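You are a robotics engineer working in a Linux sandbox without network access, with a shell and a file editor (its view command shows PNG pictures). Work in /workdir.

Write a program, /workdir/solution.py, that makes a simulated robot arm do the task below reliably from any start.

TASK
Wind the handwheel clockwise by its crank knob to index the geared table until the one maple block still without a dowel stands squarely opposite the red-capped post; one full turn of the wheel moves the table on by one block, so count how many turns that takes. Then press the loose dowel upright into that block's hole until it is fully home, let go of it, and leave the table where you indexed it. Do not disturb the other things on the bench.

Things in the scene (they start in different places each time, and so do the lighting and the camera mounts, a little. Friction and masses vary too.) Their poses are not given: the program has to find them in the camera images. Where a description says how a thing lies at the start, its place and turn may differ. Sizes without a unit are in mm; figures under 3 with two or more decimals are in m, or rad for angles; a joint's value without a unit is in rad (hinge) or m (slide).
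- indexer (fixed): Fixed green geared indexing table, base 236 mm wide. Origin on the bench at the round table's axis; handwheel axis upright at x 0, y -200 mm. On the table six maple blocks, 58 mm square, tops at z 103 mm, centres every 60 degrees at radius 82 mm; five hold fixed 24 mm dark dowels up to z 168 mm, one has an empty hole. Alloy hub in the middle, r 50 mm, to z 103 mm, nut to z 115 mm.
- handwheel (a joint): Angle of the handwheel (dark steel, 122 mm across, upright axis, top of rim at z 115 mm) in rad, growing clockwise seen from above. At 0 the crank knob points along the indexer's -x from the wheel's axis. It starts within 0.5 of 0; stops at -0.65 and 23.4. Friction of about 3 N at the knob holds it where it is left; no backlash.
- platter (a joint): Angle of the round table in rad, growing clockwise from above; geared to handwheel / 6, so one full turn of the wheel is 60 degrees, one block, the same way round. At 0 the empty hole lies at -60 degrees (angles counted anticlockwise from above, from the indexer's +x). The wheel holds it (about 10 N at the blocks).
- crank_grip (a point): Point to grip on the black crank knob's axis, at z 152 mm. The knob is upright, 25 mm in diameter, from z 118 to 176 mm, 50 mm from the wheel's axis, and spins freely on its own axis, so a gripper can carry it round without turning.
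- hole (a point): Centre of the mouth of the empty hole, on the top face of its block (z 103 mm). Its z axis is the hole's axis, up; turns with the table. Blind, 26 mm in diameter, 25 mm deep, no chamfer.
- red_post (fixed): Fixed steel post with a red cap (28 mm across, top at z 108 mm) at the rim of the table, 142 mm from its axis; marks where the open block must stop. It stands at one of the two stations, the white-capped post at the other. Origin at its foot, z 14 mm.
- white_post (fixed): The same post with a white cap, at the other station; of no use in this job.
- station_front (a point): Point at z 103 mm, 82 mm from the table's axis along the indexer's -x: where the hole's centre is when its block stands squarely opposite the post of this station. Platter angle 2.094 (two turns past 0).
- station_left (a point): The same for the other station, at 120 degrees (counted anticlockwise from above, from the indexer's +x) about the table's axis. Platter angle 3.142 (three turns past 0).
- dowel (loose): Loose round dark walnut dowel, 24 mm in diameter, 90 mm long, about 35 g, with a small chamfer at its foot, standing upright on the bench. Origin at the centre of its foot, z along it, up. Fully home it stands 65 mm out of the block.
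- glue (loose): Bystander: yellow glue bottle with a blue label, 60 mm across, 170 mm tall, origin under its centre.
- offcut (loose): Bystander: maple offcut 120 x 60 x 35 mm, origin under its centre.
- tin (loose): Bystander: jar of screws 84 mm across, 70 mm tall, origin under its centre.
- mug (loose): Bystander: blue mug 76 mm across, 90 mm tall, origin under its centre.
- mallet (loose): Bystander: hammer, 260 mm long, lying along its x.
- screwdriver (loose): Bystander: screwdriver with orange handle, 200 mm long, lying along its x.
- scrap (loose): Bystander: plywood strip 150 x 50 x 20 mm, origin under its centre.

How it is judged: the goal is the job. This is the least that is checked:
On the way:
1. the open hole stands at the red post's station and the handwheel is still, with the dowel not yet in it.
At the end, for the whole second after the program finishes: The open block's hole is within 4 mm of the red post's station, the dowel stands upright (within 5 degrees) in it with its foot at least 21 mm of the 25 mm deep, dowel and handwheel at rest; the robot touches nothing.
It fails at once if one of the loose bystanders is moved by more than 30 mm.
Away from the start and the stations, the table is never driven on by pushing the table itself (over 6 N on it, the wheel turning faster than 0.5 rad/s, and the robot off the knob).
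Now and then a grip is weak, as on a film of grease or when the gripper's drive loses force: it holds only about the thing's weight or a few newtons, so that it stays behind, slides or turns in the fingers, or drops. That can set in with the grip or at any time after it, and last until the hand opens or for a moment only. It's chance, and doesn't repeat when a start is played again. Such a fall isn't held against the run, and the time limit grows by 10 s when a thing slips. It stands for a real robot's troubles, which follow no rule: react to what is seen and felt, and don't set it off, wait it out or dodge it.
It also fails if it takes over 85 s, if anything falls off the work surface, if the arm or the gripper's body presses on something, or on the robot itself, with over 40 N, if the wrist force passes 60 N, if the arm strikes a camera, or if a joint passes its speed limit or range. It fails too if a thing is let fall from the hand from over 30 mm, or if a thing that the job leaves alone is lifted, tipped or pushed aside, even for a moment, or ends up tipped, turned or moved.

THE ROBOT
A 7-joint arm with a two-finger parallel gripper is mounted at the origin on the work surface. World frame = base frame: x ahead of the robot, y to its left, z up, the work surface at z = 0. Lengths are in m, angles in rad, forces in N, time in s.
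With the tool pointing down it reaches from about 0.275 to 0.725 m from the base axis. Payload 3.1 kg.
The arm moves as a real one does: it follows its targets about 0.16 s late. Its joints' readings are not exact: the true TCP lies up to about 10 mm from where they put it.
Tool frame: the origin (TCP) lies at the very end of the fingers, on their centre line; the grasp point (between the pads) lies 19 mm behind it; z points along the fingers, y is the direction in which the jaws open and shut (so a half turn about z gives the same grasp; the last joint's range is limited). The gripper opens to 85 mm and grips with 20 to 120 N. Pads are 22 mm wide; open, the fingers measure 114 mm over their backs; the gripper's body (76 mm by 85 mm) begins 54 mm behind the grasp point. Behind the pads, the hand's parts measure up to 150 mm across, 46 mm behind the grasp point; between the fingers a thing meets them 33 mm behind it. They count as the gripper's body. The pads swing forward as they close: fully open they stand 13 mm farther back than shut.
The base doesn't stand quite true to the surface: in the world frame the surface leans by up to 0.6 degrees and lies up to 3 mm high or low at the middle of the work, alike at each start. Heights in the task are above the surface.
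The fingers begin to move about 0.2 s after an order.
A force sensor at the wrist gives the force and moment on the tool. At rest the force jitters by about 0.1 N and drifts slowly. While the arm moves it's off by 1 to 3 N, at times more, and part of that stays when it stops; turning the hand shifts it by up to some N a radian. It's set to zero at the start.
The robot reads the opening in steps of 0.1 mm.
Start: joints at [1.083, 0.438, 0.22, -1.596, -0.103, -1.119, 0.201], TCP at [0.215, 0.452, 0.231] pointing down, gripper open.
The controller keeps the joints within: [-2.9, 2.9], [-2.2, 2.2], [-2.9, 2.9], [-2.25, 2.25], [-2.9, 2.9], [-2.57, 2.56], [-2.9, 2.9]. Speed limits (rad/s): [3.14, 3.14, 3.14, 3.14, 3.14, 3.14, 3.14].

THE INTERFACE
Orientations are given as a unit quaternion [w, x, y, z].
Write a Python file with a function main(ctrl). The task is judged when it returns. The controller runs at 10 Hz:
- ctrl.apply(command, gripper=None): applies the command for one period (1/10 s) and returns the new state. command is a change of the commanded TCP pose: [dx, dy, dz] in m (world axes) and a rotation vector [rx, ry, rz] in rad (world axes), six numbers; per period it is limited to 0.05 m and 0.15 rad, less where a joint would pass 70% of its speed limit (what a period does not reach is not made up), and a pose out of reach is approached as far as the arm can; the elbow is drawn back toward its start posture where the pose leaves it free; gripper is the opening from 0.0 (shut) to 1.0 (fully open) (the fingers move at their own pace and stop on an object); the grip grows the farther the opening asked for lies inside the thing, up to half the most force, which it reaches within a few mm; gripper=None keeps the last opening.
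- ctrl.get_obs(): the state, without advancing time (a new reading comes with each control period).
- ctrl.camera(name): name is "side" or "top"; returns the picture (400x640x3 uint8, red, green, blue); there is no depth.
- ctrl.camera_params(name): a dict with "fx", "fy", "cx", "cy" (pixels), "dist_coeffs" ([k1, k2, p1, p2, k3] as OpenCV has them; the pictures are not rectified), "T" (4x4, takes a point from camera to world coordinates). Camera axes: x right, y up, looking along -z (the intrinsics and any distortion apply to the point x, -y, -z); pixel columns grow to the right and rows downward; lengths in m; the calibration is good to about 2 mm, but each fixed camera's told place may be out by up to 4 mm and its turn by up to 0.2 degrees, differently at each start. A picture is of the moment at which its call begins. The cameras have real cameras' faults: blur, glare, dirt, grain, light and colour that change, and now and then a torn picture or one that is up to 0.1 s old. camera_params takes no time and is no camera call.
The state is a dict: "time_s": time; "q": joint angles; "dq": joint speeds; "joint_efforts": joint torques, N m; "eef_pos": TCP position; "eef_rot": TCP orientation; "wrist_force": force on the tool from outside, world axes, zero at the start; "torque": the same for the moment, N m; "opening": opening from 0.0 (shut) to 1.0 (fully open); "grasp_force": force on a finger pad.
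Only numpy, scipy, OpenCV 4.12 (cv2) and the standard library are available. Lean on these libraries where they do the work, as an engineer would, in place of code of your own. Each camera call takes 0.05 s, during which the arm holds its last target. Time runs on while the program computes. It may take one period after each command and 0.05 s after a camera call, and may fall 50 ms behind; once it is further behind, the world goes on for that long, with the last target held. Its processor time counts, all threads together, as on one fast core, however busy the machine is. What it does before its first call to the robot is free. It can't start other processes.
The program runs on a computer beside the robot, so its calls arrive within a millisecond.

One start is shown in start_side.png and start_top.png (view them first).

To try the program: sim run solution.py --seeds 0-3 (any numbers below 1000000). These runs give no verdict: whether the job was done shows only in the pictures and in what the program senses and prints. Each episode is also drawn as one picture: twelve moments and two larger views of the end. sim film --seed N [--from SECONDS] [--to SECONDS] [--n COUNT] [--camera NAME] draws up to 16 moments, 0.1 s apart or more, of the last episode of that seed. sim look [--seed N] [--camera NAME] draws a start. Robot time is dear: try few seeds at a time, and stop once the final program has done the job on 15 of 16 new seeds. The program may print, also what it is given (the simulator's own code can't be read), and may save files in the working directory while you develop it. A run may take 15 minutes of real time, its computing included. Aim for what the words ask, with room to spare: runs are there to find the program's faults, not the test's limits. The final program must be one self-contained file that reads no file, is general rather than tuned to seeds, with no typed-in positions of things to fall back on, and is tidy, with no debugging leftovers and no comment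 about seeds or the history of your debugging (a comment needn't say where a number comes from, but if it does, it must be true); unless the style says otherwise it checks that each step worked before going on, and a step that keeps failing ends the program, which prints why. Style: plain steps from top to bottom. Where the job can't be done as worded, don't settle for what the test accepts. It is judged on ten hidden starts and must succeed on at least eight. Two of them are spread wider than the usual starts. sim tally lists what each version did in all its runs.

View /workdir/start_side.png

View /workdir/start_top.png

```bash
cd /workdir; ls -la; sim --help; sim run --help; sim look --help; sim film --help; nproc; python3 -c "import cv2,scipy,numpy;print(cv2.__version__,scipy.__version__,numpy.__version__)"
```

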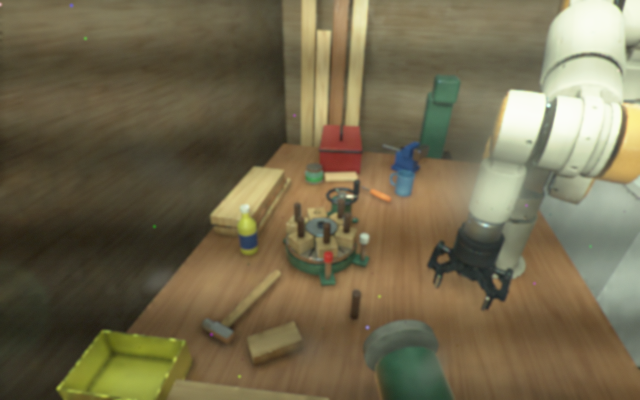

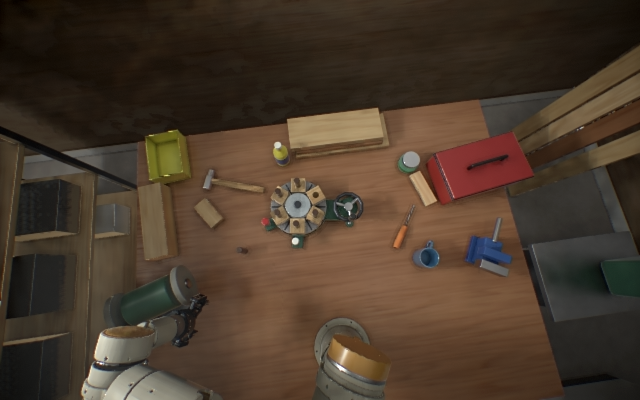

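```text
total 556
drwxr-xr-x  3 agent agent   4096 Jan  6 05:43 .
drwxr-xr-x 23 root  root    4096 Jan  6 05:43 ..
drwxr-xr-x  2 agent agent   4096 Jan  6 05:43 pics
-rw-r--r--  1 agent agent 286188 Jan  1  1970 start_side.png
-rw-r--r--  1 agent agent 270125 Jan  1  1970 start_top.png
usage: sim [-h] {run,look,film,tally} ...

positional arguments:
  {run,look,film,tally}

options:
  -h, --help            show this help message and exit
usage: sim run [-h] [--seeds SEEDS] [--film] program

positional arguments:
  program

options:
  -h, --help     show this help message and exit
  --seeds SEEDS
  --film
usage: sim look [-h] [--seed SEED] [--camera CAMERA]

options:
  -h, --help       show this help message and exit
  --seed SEED
  --camera CAMERA
usage: sim film [-h] [--seed SEED] [--from START] [--to STOP] [--n N]
                [--camera CAMERA]

options:
  -h, --help       show this help message and exit
  --seed SEED
  --from START
  --to STOP
  --n N
  --camera CAMERA
4
4.12.0 1.16.1 2.3.5
```

```bash
cd /workdir; mkdir -p dev data; cat > dev/cap.py <<'E'
import numpy as np, pickle, time, os
def main(ctrl):
    d={'par':{n:ctrl.camera_params(n) for n in('side','top')},'obs':ctrl.get_obs(),'side':[],'top':[]}
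    for i in range(7):
        for n in('side','top'): d[n].append(ctrl.camera(n))
    k=len(os.listdir('/workdir/data'))
    pickle.dump(d,open('/workdir/data/c%d_%d.pkl'%(k,int(d['top'][0].sum())%1000),'wb'))
    np.set_printoptions(precision=4,suppress=True)
    print(k,d['par'],d['obs'],ctrl.get_obs()['time_s'])
E
sim run dev/cap.py --seeds 0-1; ls data pics; sim tally
```

```text
seed 0: ran (2.0 s)
  peaks (forces smoothed over 0.04 s; joint_speed as a share of its limit): {'wrist_N': 0.22, 'joint_speed': 0.0}
  printed:
    0 {'side': {'fx': 333.7142857142857, 'fy': 333.7142857142857, 'cx': 323.5, 'cy': 205.7857142857143, 'dist_coeffs': array([-0.0309,  0.    ,  0.    ,  0.    ,  0.    ]), 'T': array([[-0.9803,  0.108 , -0.1654,  0.3833],
           [-0.1975, -0.522 ,  0.8298,  0.9676],
           [ 0.0033,  0.8461,  0.5331,  0.7286],
           [ 0.    ,  0.    ,  0.    ,  1.    ]])}, 'top': {'fx': 289.15000000000003, 'fy': 289.15000000000003, 'cx': 321.6277777777778, 'cy': 196.1, 'dist_coeffs': array([0., 0., 0., 0., 0.]), 'T': array([[ 0.0233,  0.9773, -0.2104,  0.3266],
           [-0.9997,  0.0235, -0.0015,  0.0049],
           [ 0.0035,  0.2104,  0.9776,  1.2408],
           [ 0.    ,  0.    ,  0.    ,  1.    ]])}} {'time_s': 0.0, 'q': array([ 1.0835,  0.438 ,  0.2207, -1.5958, -0.1017, -1.1194,  0.2013]), 'dq': array([-0.0037, -0.0011, -0.0027,  0.0002, -0.0002,  0.0007,  0.0002]), 'joint_efforts': array([ -0.6046, -87.9466,  -3.549 ,  30.2084,  -1.8371,  -0.0457,
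             0.0049]), 'eef_pos': array([0.2138, 0.4519, 0.2311]), 'eef_rot': array([-0.0005,  0.8453,  0.5343, -0.0006]), 'wrist_force': array([0., 0., 0.]), 'torque': array([-0.0036, -0.0023, -0.0054]), 'grasp_force': 0.0, 'opening': 0.9998126463700234} 0.7
seed 1: ran (2.0 s)
  peaks (forces smoothed over 0.04 s; joint_speed as a share of its limit): {'wrist_N': 0.22, 'joint_speed': 0.0}
  printed:
    1 {'side': {'fx': 333.7142857142857, 'fy': 333.7142857142857, 'cx': 323.5, 'cy': 205.7857142857143, 'dist_coeffs': array([-0.0309,  0.    ,  0.    ,  0.    ,  0.    ]), 'T': array([[-0.9859,  0.093 , -0.1393,  0.3997],
           [-0.1674, -0.519 ,  0.8382,  0.9653],
           [ 0.0057,  0.8497,  0.5272,  0.7241],
           [ 0.    ,  0.    ,  0.    ,  1.    ]])}, 'top': {'fx': 289.15000000000003, 'fy': 289.15000000000003, 'cx': 321.6277777777778, 'cy': 196.1, 'dist_coeffs': array([0., 0., 0., 0., 0.]), 'T': array([[-0.1113,  0.9699, -0.2166,  0.3283],
           [-0.9938, -0.1085,  0.025 ,  0.0248],
           [ 0.0007,  0.218 ,  0.9759,  1.2242],
           [ 0.    ,  0.    ,  0.    ,  1.    ]])}} {'time_s': 0.0, 'q': array([ 1.0835,  0.438 ,  0.2207, -1.5958, -0.1017, -1.1193,  0.2013]), 'dq': array([-0.0036, -0.0009, -0.0015,  0.0008, -0.0001,  0.0003,  0.0004]), 'joint_efforts': array([ -0.6039, -87.9413,  -3.5464,  30.2147,  -1.8324,  -0.0436,
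             0.0048]), 'eef_pos': array([0.2138, 0.4519, 0.2311]), 'eef_rot': array([-0.0005,  0.8453,  0.5344, -0.0006]), 'wrist_force': array([0., 0., 0.]), 'torque': array([ 0.0054, -0.0123,  0.0036]), 'grasp_force': 0.0, 'opening': 0.9998126463700234} 0.7
2 run
data:
c0_364.pkl
c1_971.pkl

pics:
version 1, dev/cap.py: 2 runs, on seeds 0-1; peak wrist force 0 N, highest fall 0 mm, largest shift of a thing to be left alone 0 mm
The program as it stands hasn't run.
```

```bash
cd /workdir; sim run dev/cap.py --seeds 2-11 | grep -v '\[' ; ls data pics; cat > dev/v.py <<'E'
import pickle,glob,cv2,numpy as np
fs=sorted(glob.glob('data/c*.pkl'),key=lambda s:int(s[6:].split('_')[0]))
T=[];S=[]
for f in fs:
    d=pickle.load(open(f,'rb'))
    T.append(np.median(d['top'],0).astype(np.uint8)[60:330,150:470]);S.append(np.median(d['side'],0).astype(np.uint8)[120:390,160:480])
for n,L in(('T',T),('S',S)):
  for h in (0,1):
    M=L[6*h:6*h+6]
    im=np.vstack([np.hstack(M[i:i+3]) for i in (0,3)])
    cv2.imwrite(f'dev/{n}{h}.png',cv2.resize(im,None,fx=2,fy=2,interpolation=cv2.INTER_CUBIC)[...,::-1])
E
python3 dev/v.py
```

View /workdir/dev/T0.png

View /workdir/dev/S0.png

View /workdir/dev/T1.png

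View /workdir/dev/S1.png

```text
seed 2: ran (2.0 s)
  peaks (forces smoothed over 0.04 s; joint_speed as a share of its limit): {'wrist_N': 0.22, 'joint_speed': 0.0}
  printed:
seed 3: ran (2.0 s)
  peaks (forces smoothed over 0.04 s; joint_speed as a share of its limit): {'wrist_N': 0.22, 'joint_speed': 0.0}
  printed:
seed 4: ran (2.0 s)
  peaks (forces smoothed over 0.04 s; joint_speed as a share of its limit): {'wrist_N': 0.22, 'joint_speed': 0.0}
  printed:
seed 5: ran (2.0 s)
  peaks (forces smoothed over 0.04 s; joint_speed as a share of its limit): {'wrist_N': 0.22, 'joint_speed': 0.0}
  printed:
seed 6: ran (2.0 s)
  peaks (forces smoothed over 0.04 s; joint_speed as a share of its limit): {'wrist_N': 0.22, 'joint_speed': 0.0}
  printed:
seed 7: ran (2.0 s)
  peaks (forces smoothed over 0.04 s; joint_speed as a share of its limit): {'wrist_N': 0.22, 'joint_speed': 0.0}
  printed:
seed 8: ran (2.0 s)
  peaks (forces smoothed over 0.04 s; joint_speed as a share of its limit): {'wrist_N': 0.22, 'joint_speed': 0.0}
  printed:
seed 9: ran (2.0 s)
  peaks (forces smoothed over 0.04 s; joint_speed as a share of its limit): {'wrist_N': 0.22, 'joint_speed': 0.0}
  printed:
seed 10: ran (2.0 s)
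  peaks (forces smoothed over 0.04 s; joint_speed as a share of its limit): {'wrist_N': 0.22, 'joint_speed': 0.0}
  printed:
seed 11: ran (2.0 s)
  peaks (forces smoothed over 0.04 s; joint_speed as a share of its limit): {'wrist_N': 0.22, 'joint_speed': 0.0}
  printed:
10 run
data:
c0_364.pkl
c10_585.pkl
c11_710.pkl
c1_971.pkl
c2_640.pkl
c3_988.pkl
c4_728.pkl
c5_159.pkl
c6_719.pkl
c7_644.pkl
c8_337.pkl
c9_257.pkl

pics:
```

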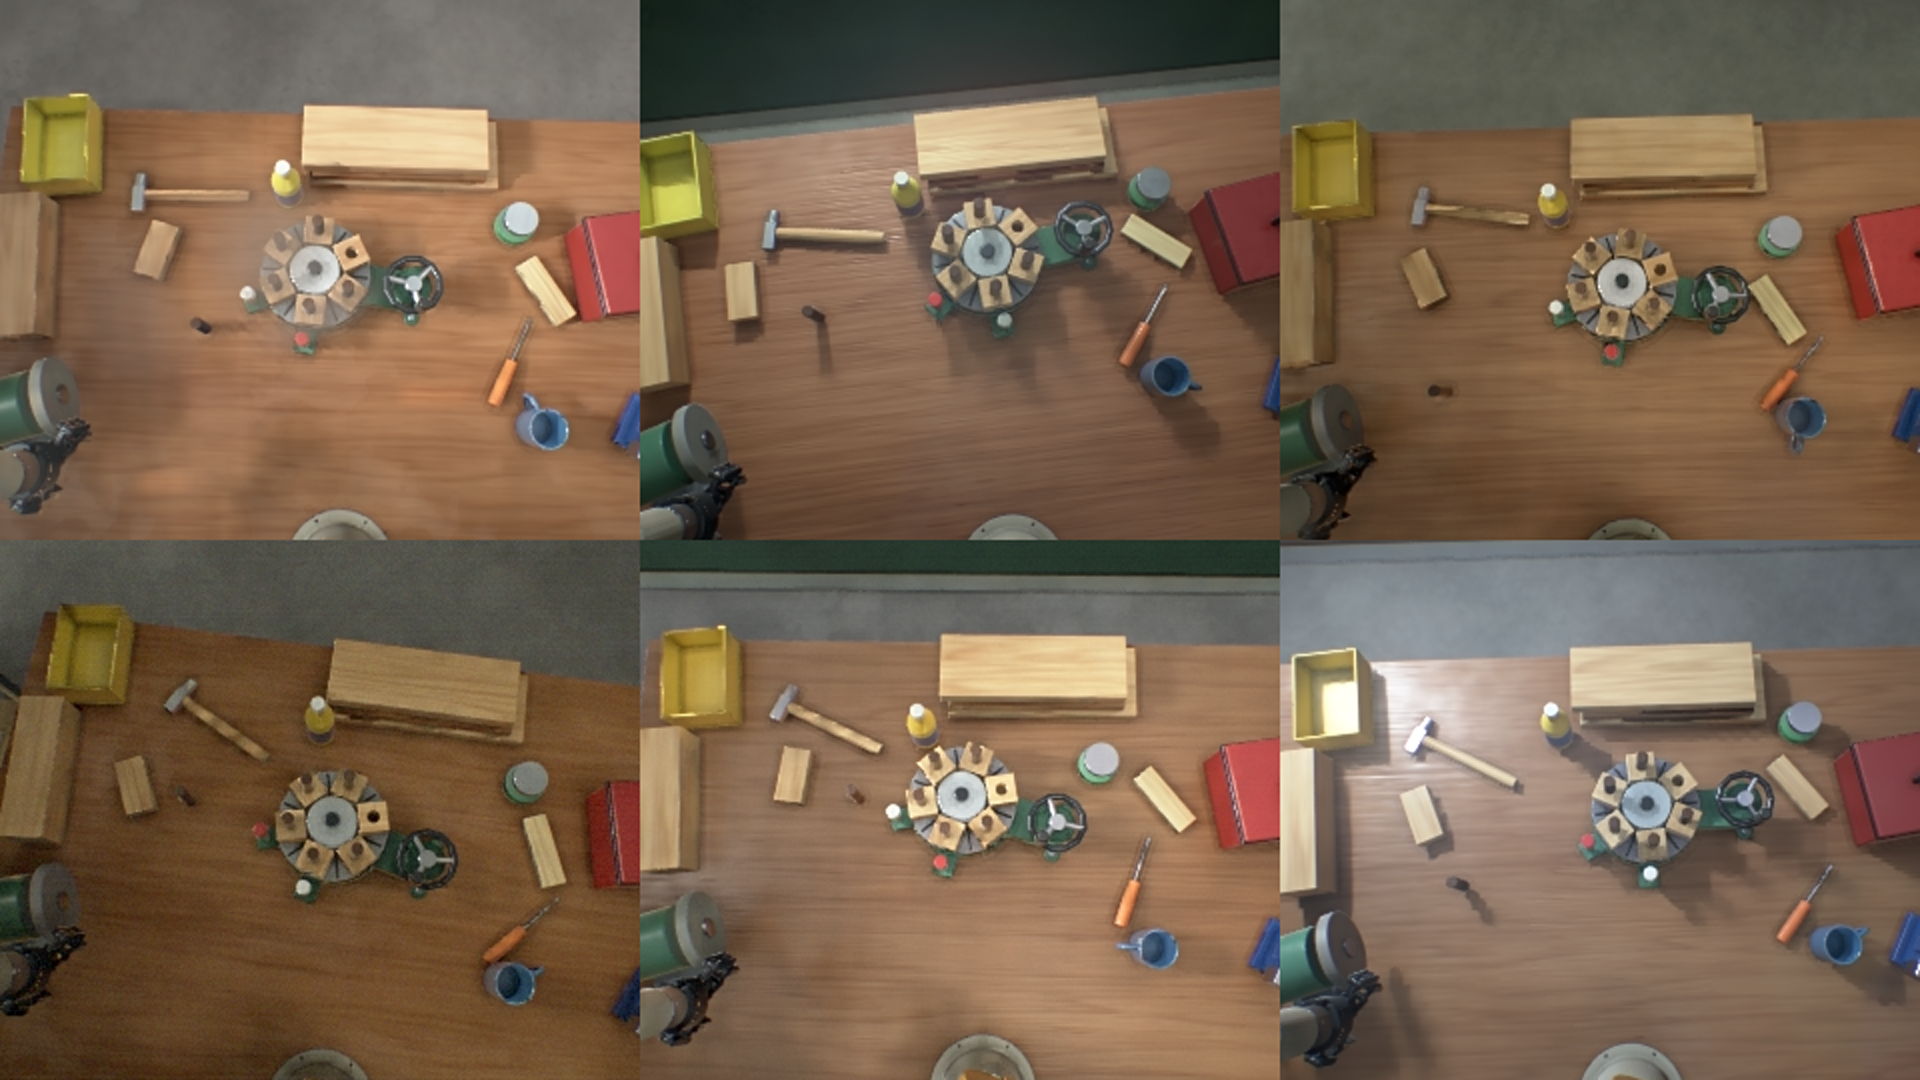

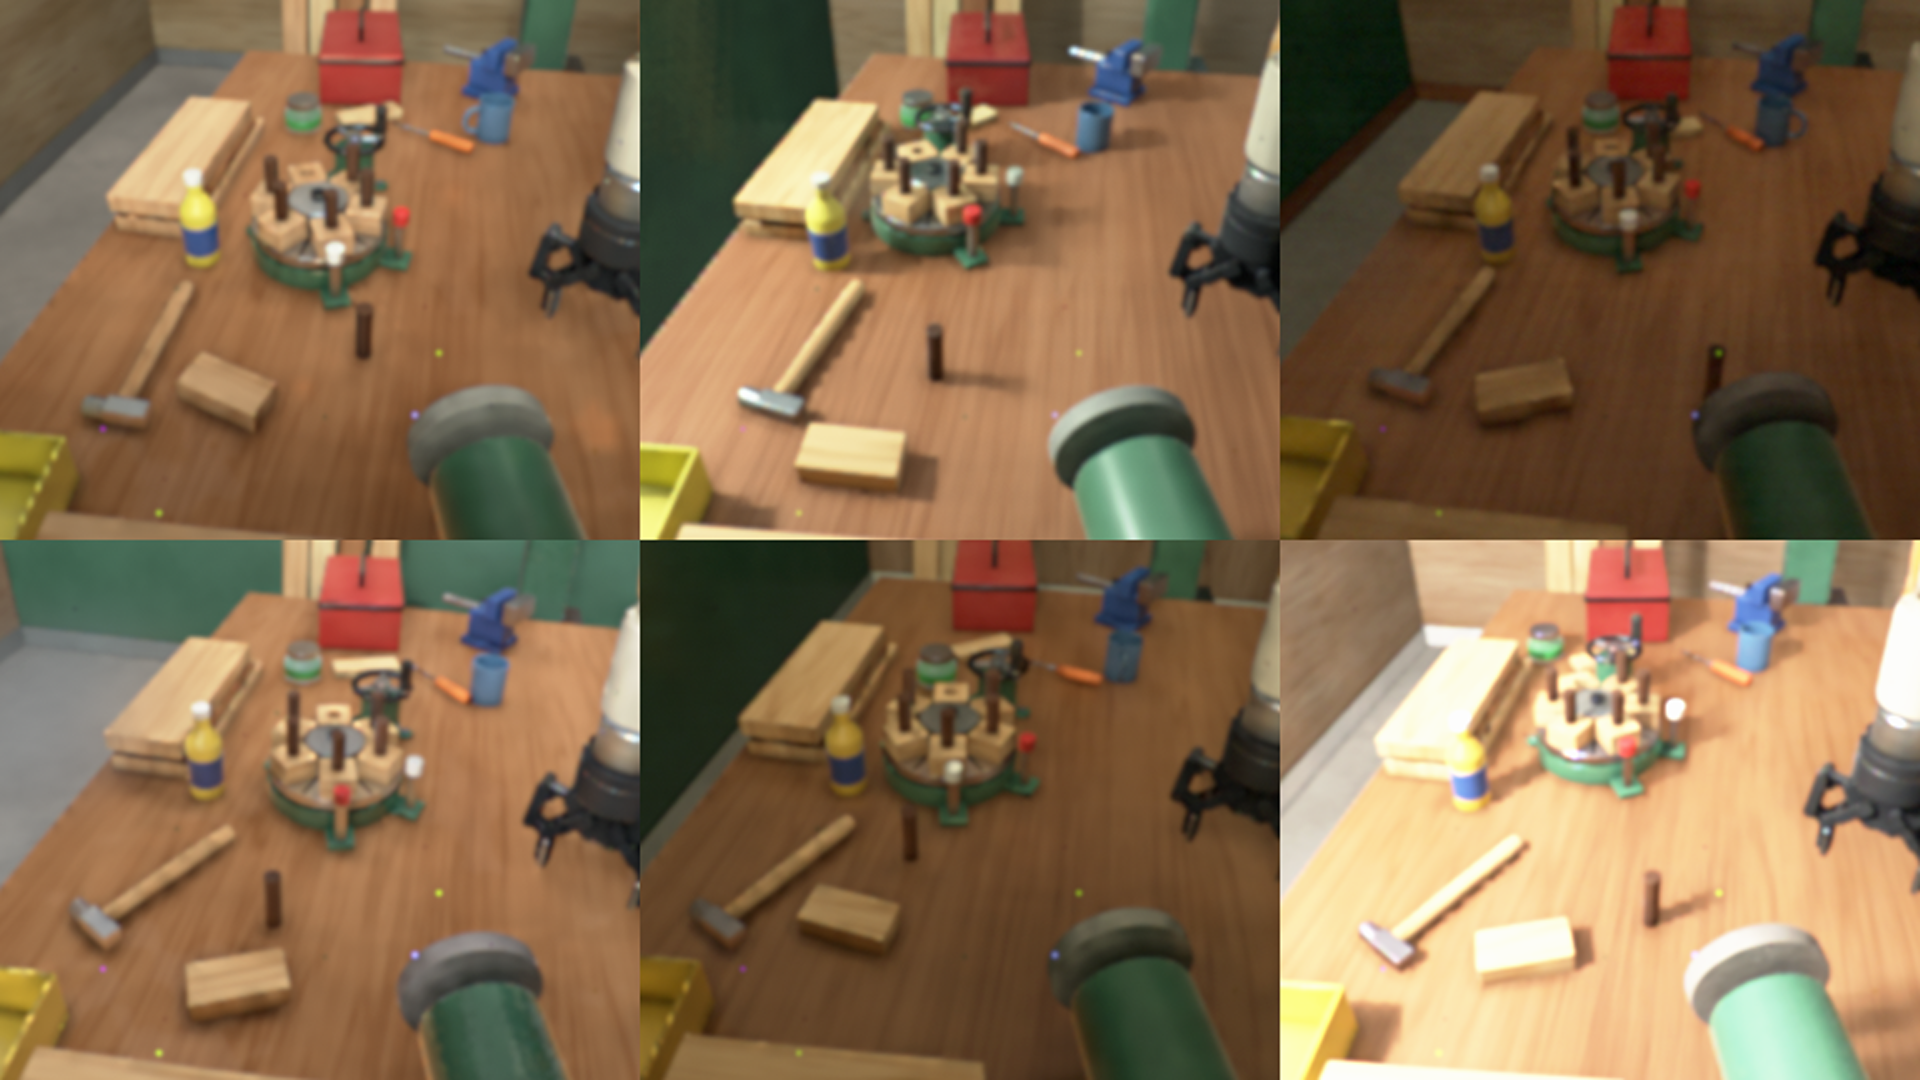

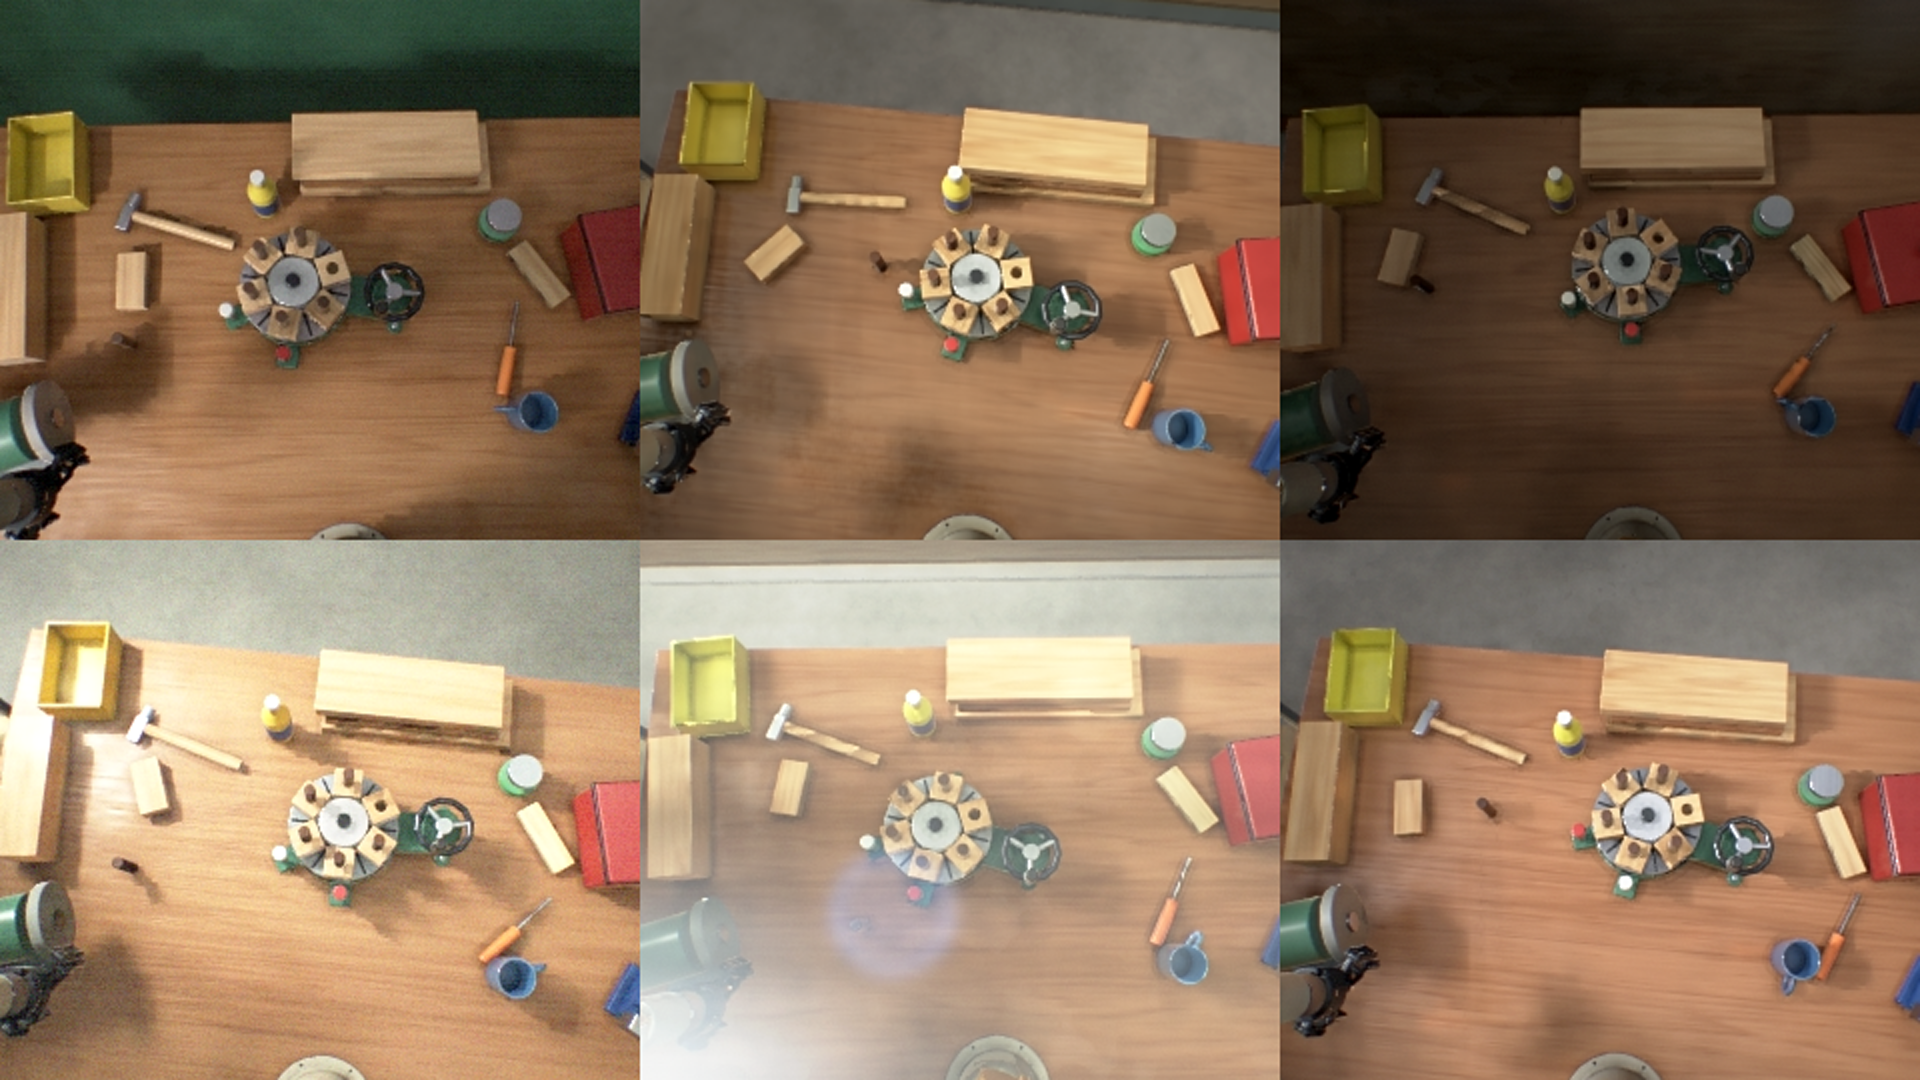

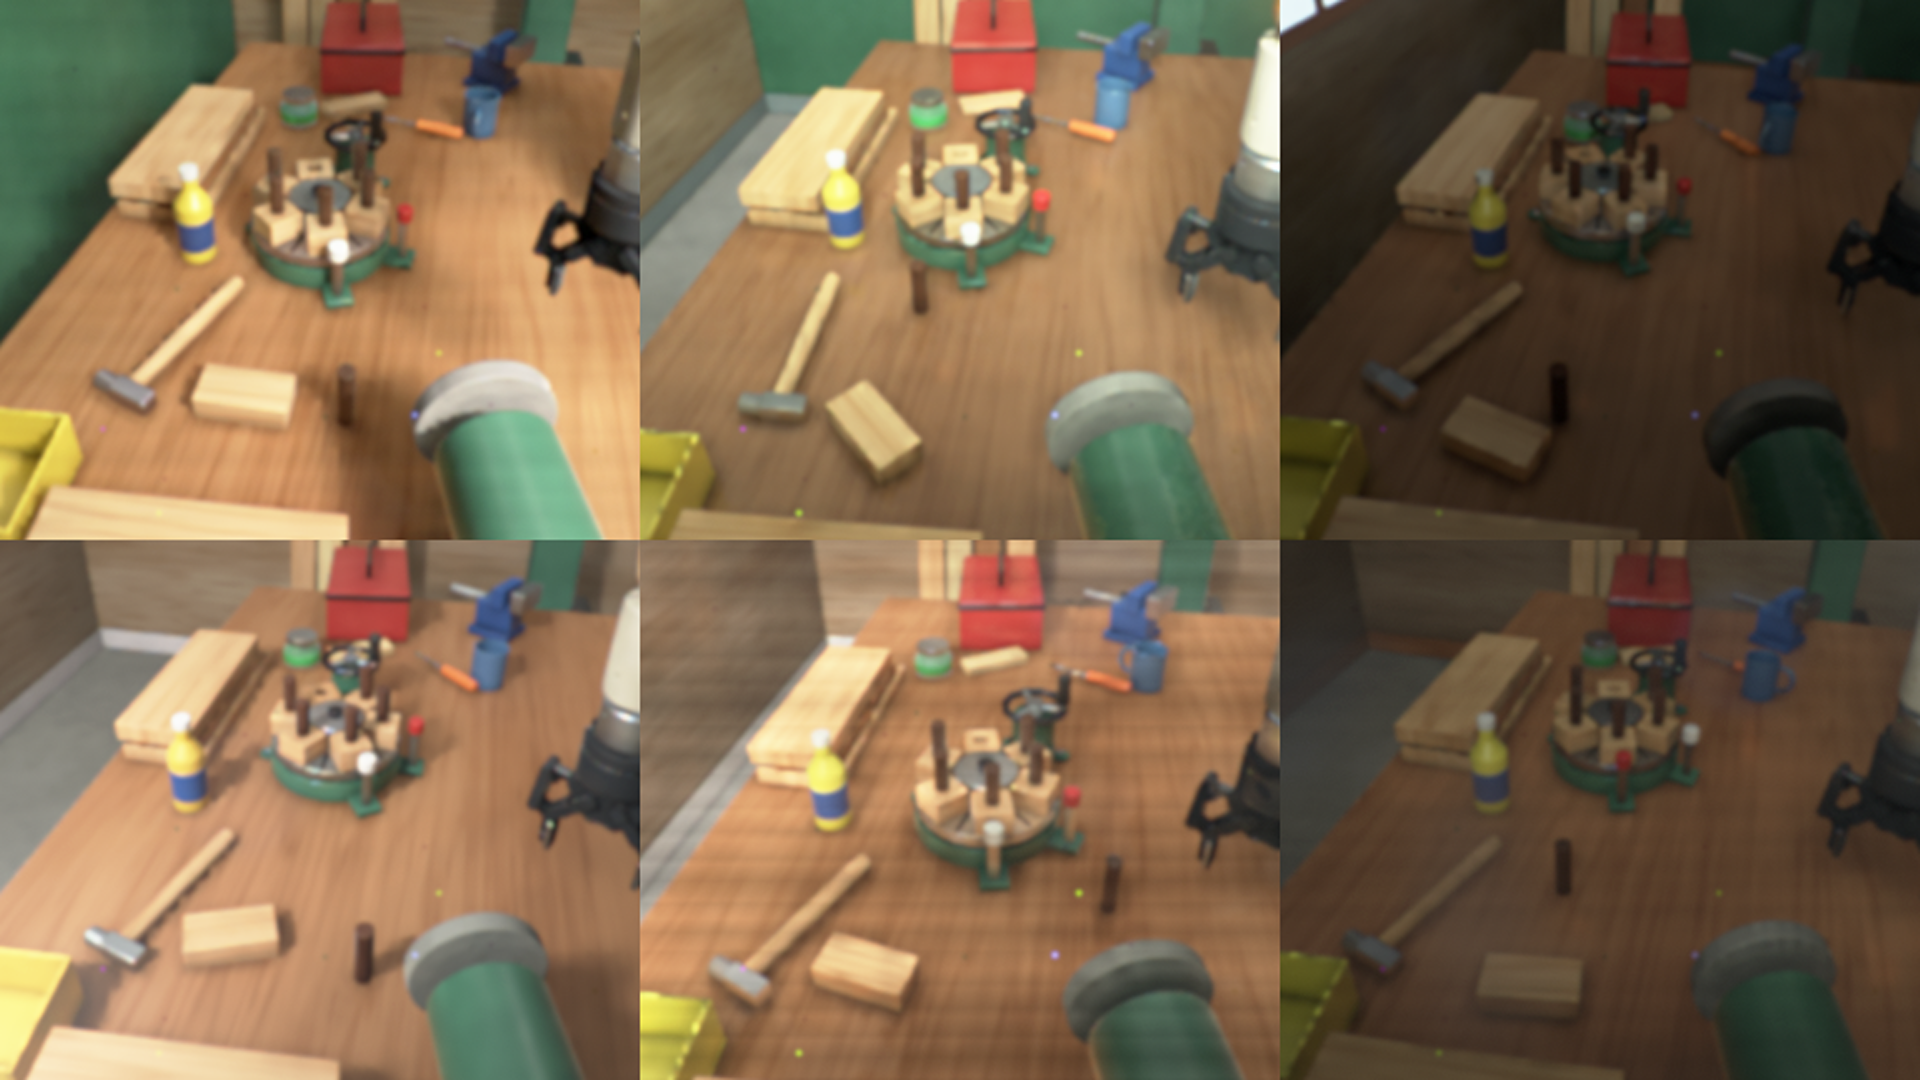

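```bash
cd /workdir; cat > dev/c.py <<'E'
import pickle,glob,cv2,numpy as np
def load():
    fs=sorted(glob.glob('/workdir/data/c*.pkl'),key=lambda s:int(s.split('/c')[-1].split('_')[0]))
    return [pickle.load(open(f,'rb')) for f in fs]
def proj(p,P):
    T=np.array(p['T']);c=(P-T[:3,3])@T[:3,:3]
    x=c[...,0]/-c[...,2];y=c[...,1]/c[...,2]
    k=1+p['dist_coeffs'][0]*(x*x+y*y)
    return np.stack([p['fx']*x*k+p['cx'],p['fy']*y*k+p['cy']],-1)
def rect(p,im,z,x0,x1,y0,y1,s):
    X,Y=np.meshgrid(np.arange(x1,x0,-s),np.arange(y1,y0,-s),indexing='ij')
    uv=proj(p,np.stack([X,Y,X*0+z],-1)).astype(np.float32)
    return cv2.remap(im,uv,None,cv2.INTER_CUBIC)
E
cat > dev/v2.py <<'E'
from c import *
D=load()
L=[rect(d['par']['top'],np.median(d['top'],0).astype(np.uint8),.103,.3,.72,-.35,.25,.00065) for d in [D[i] for i in (0,1,4,7)]]
cv2.imwrite('dev/a.png',np.vstack([np.hstack(L[:2]),np.hstack(L[2:])])[...,::-1])
d=D[0]
cv2.imwrite('dev/b.png',cv2.resize(np.vstack([d['top'][0],d['side'][0]]),None,fx=2,fy=2,interpolation=cv2.INTER_CUBIC)[...,::-1])
E
python3 dev/v2.py; sim look --seed 0; sim look --camera foo
```

View /workdir/dev/a.png

View /workdir/dev/b.png

```text
picture: /workdir/pics/look_1.png
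refused: cameras: side, top
```

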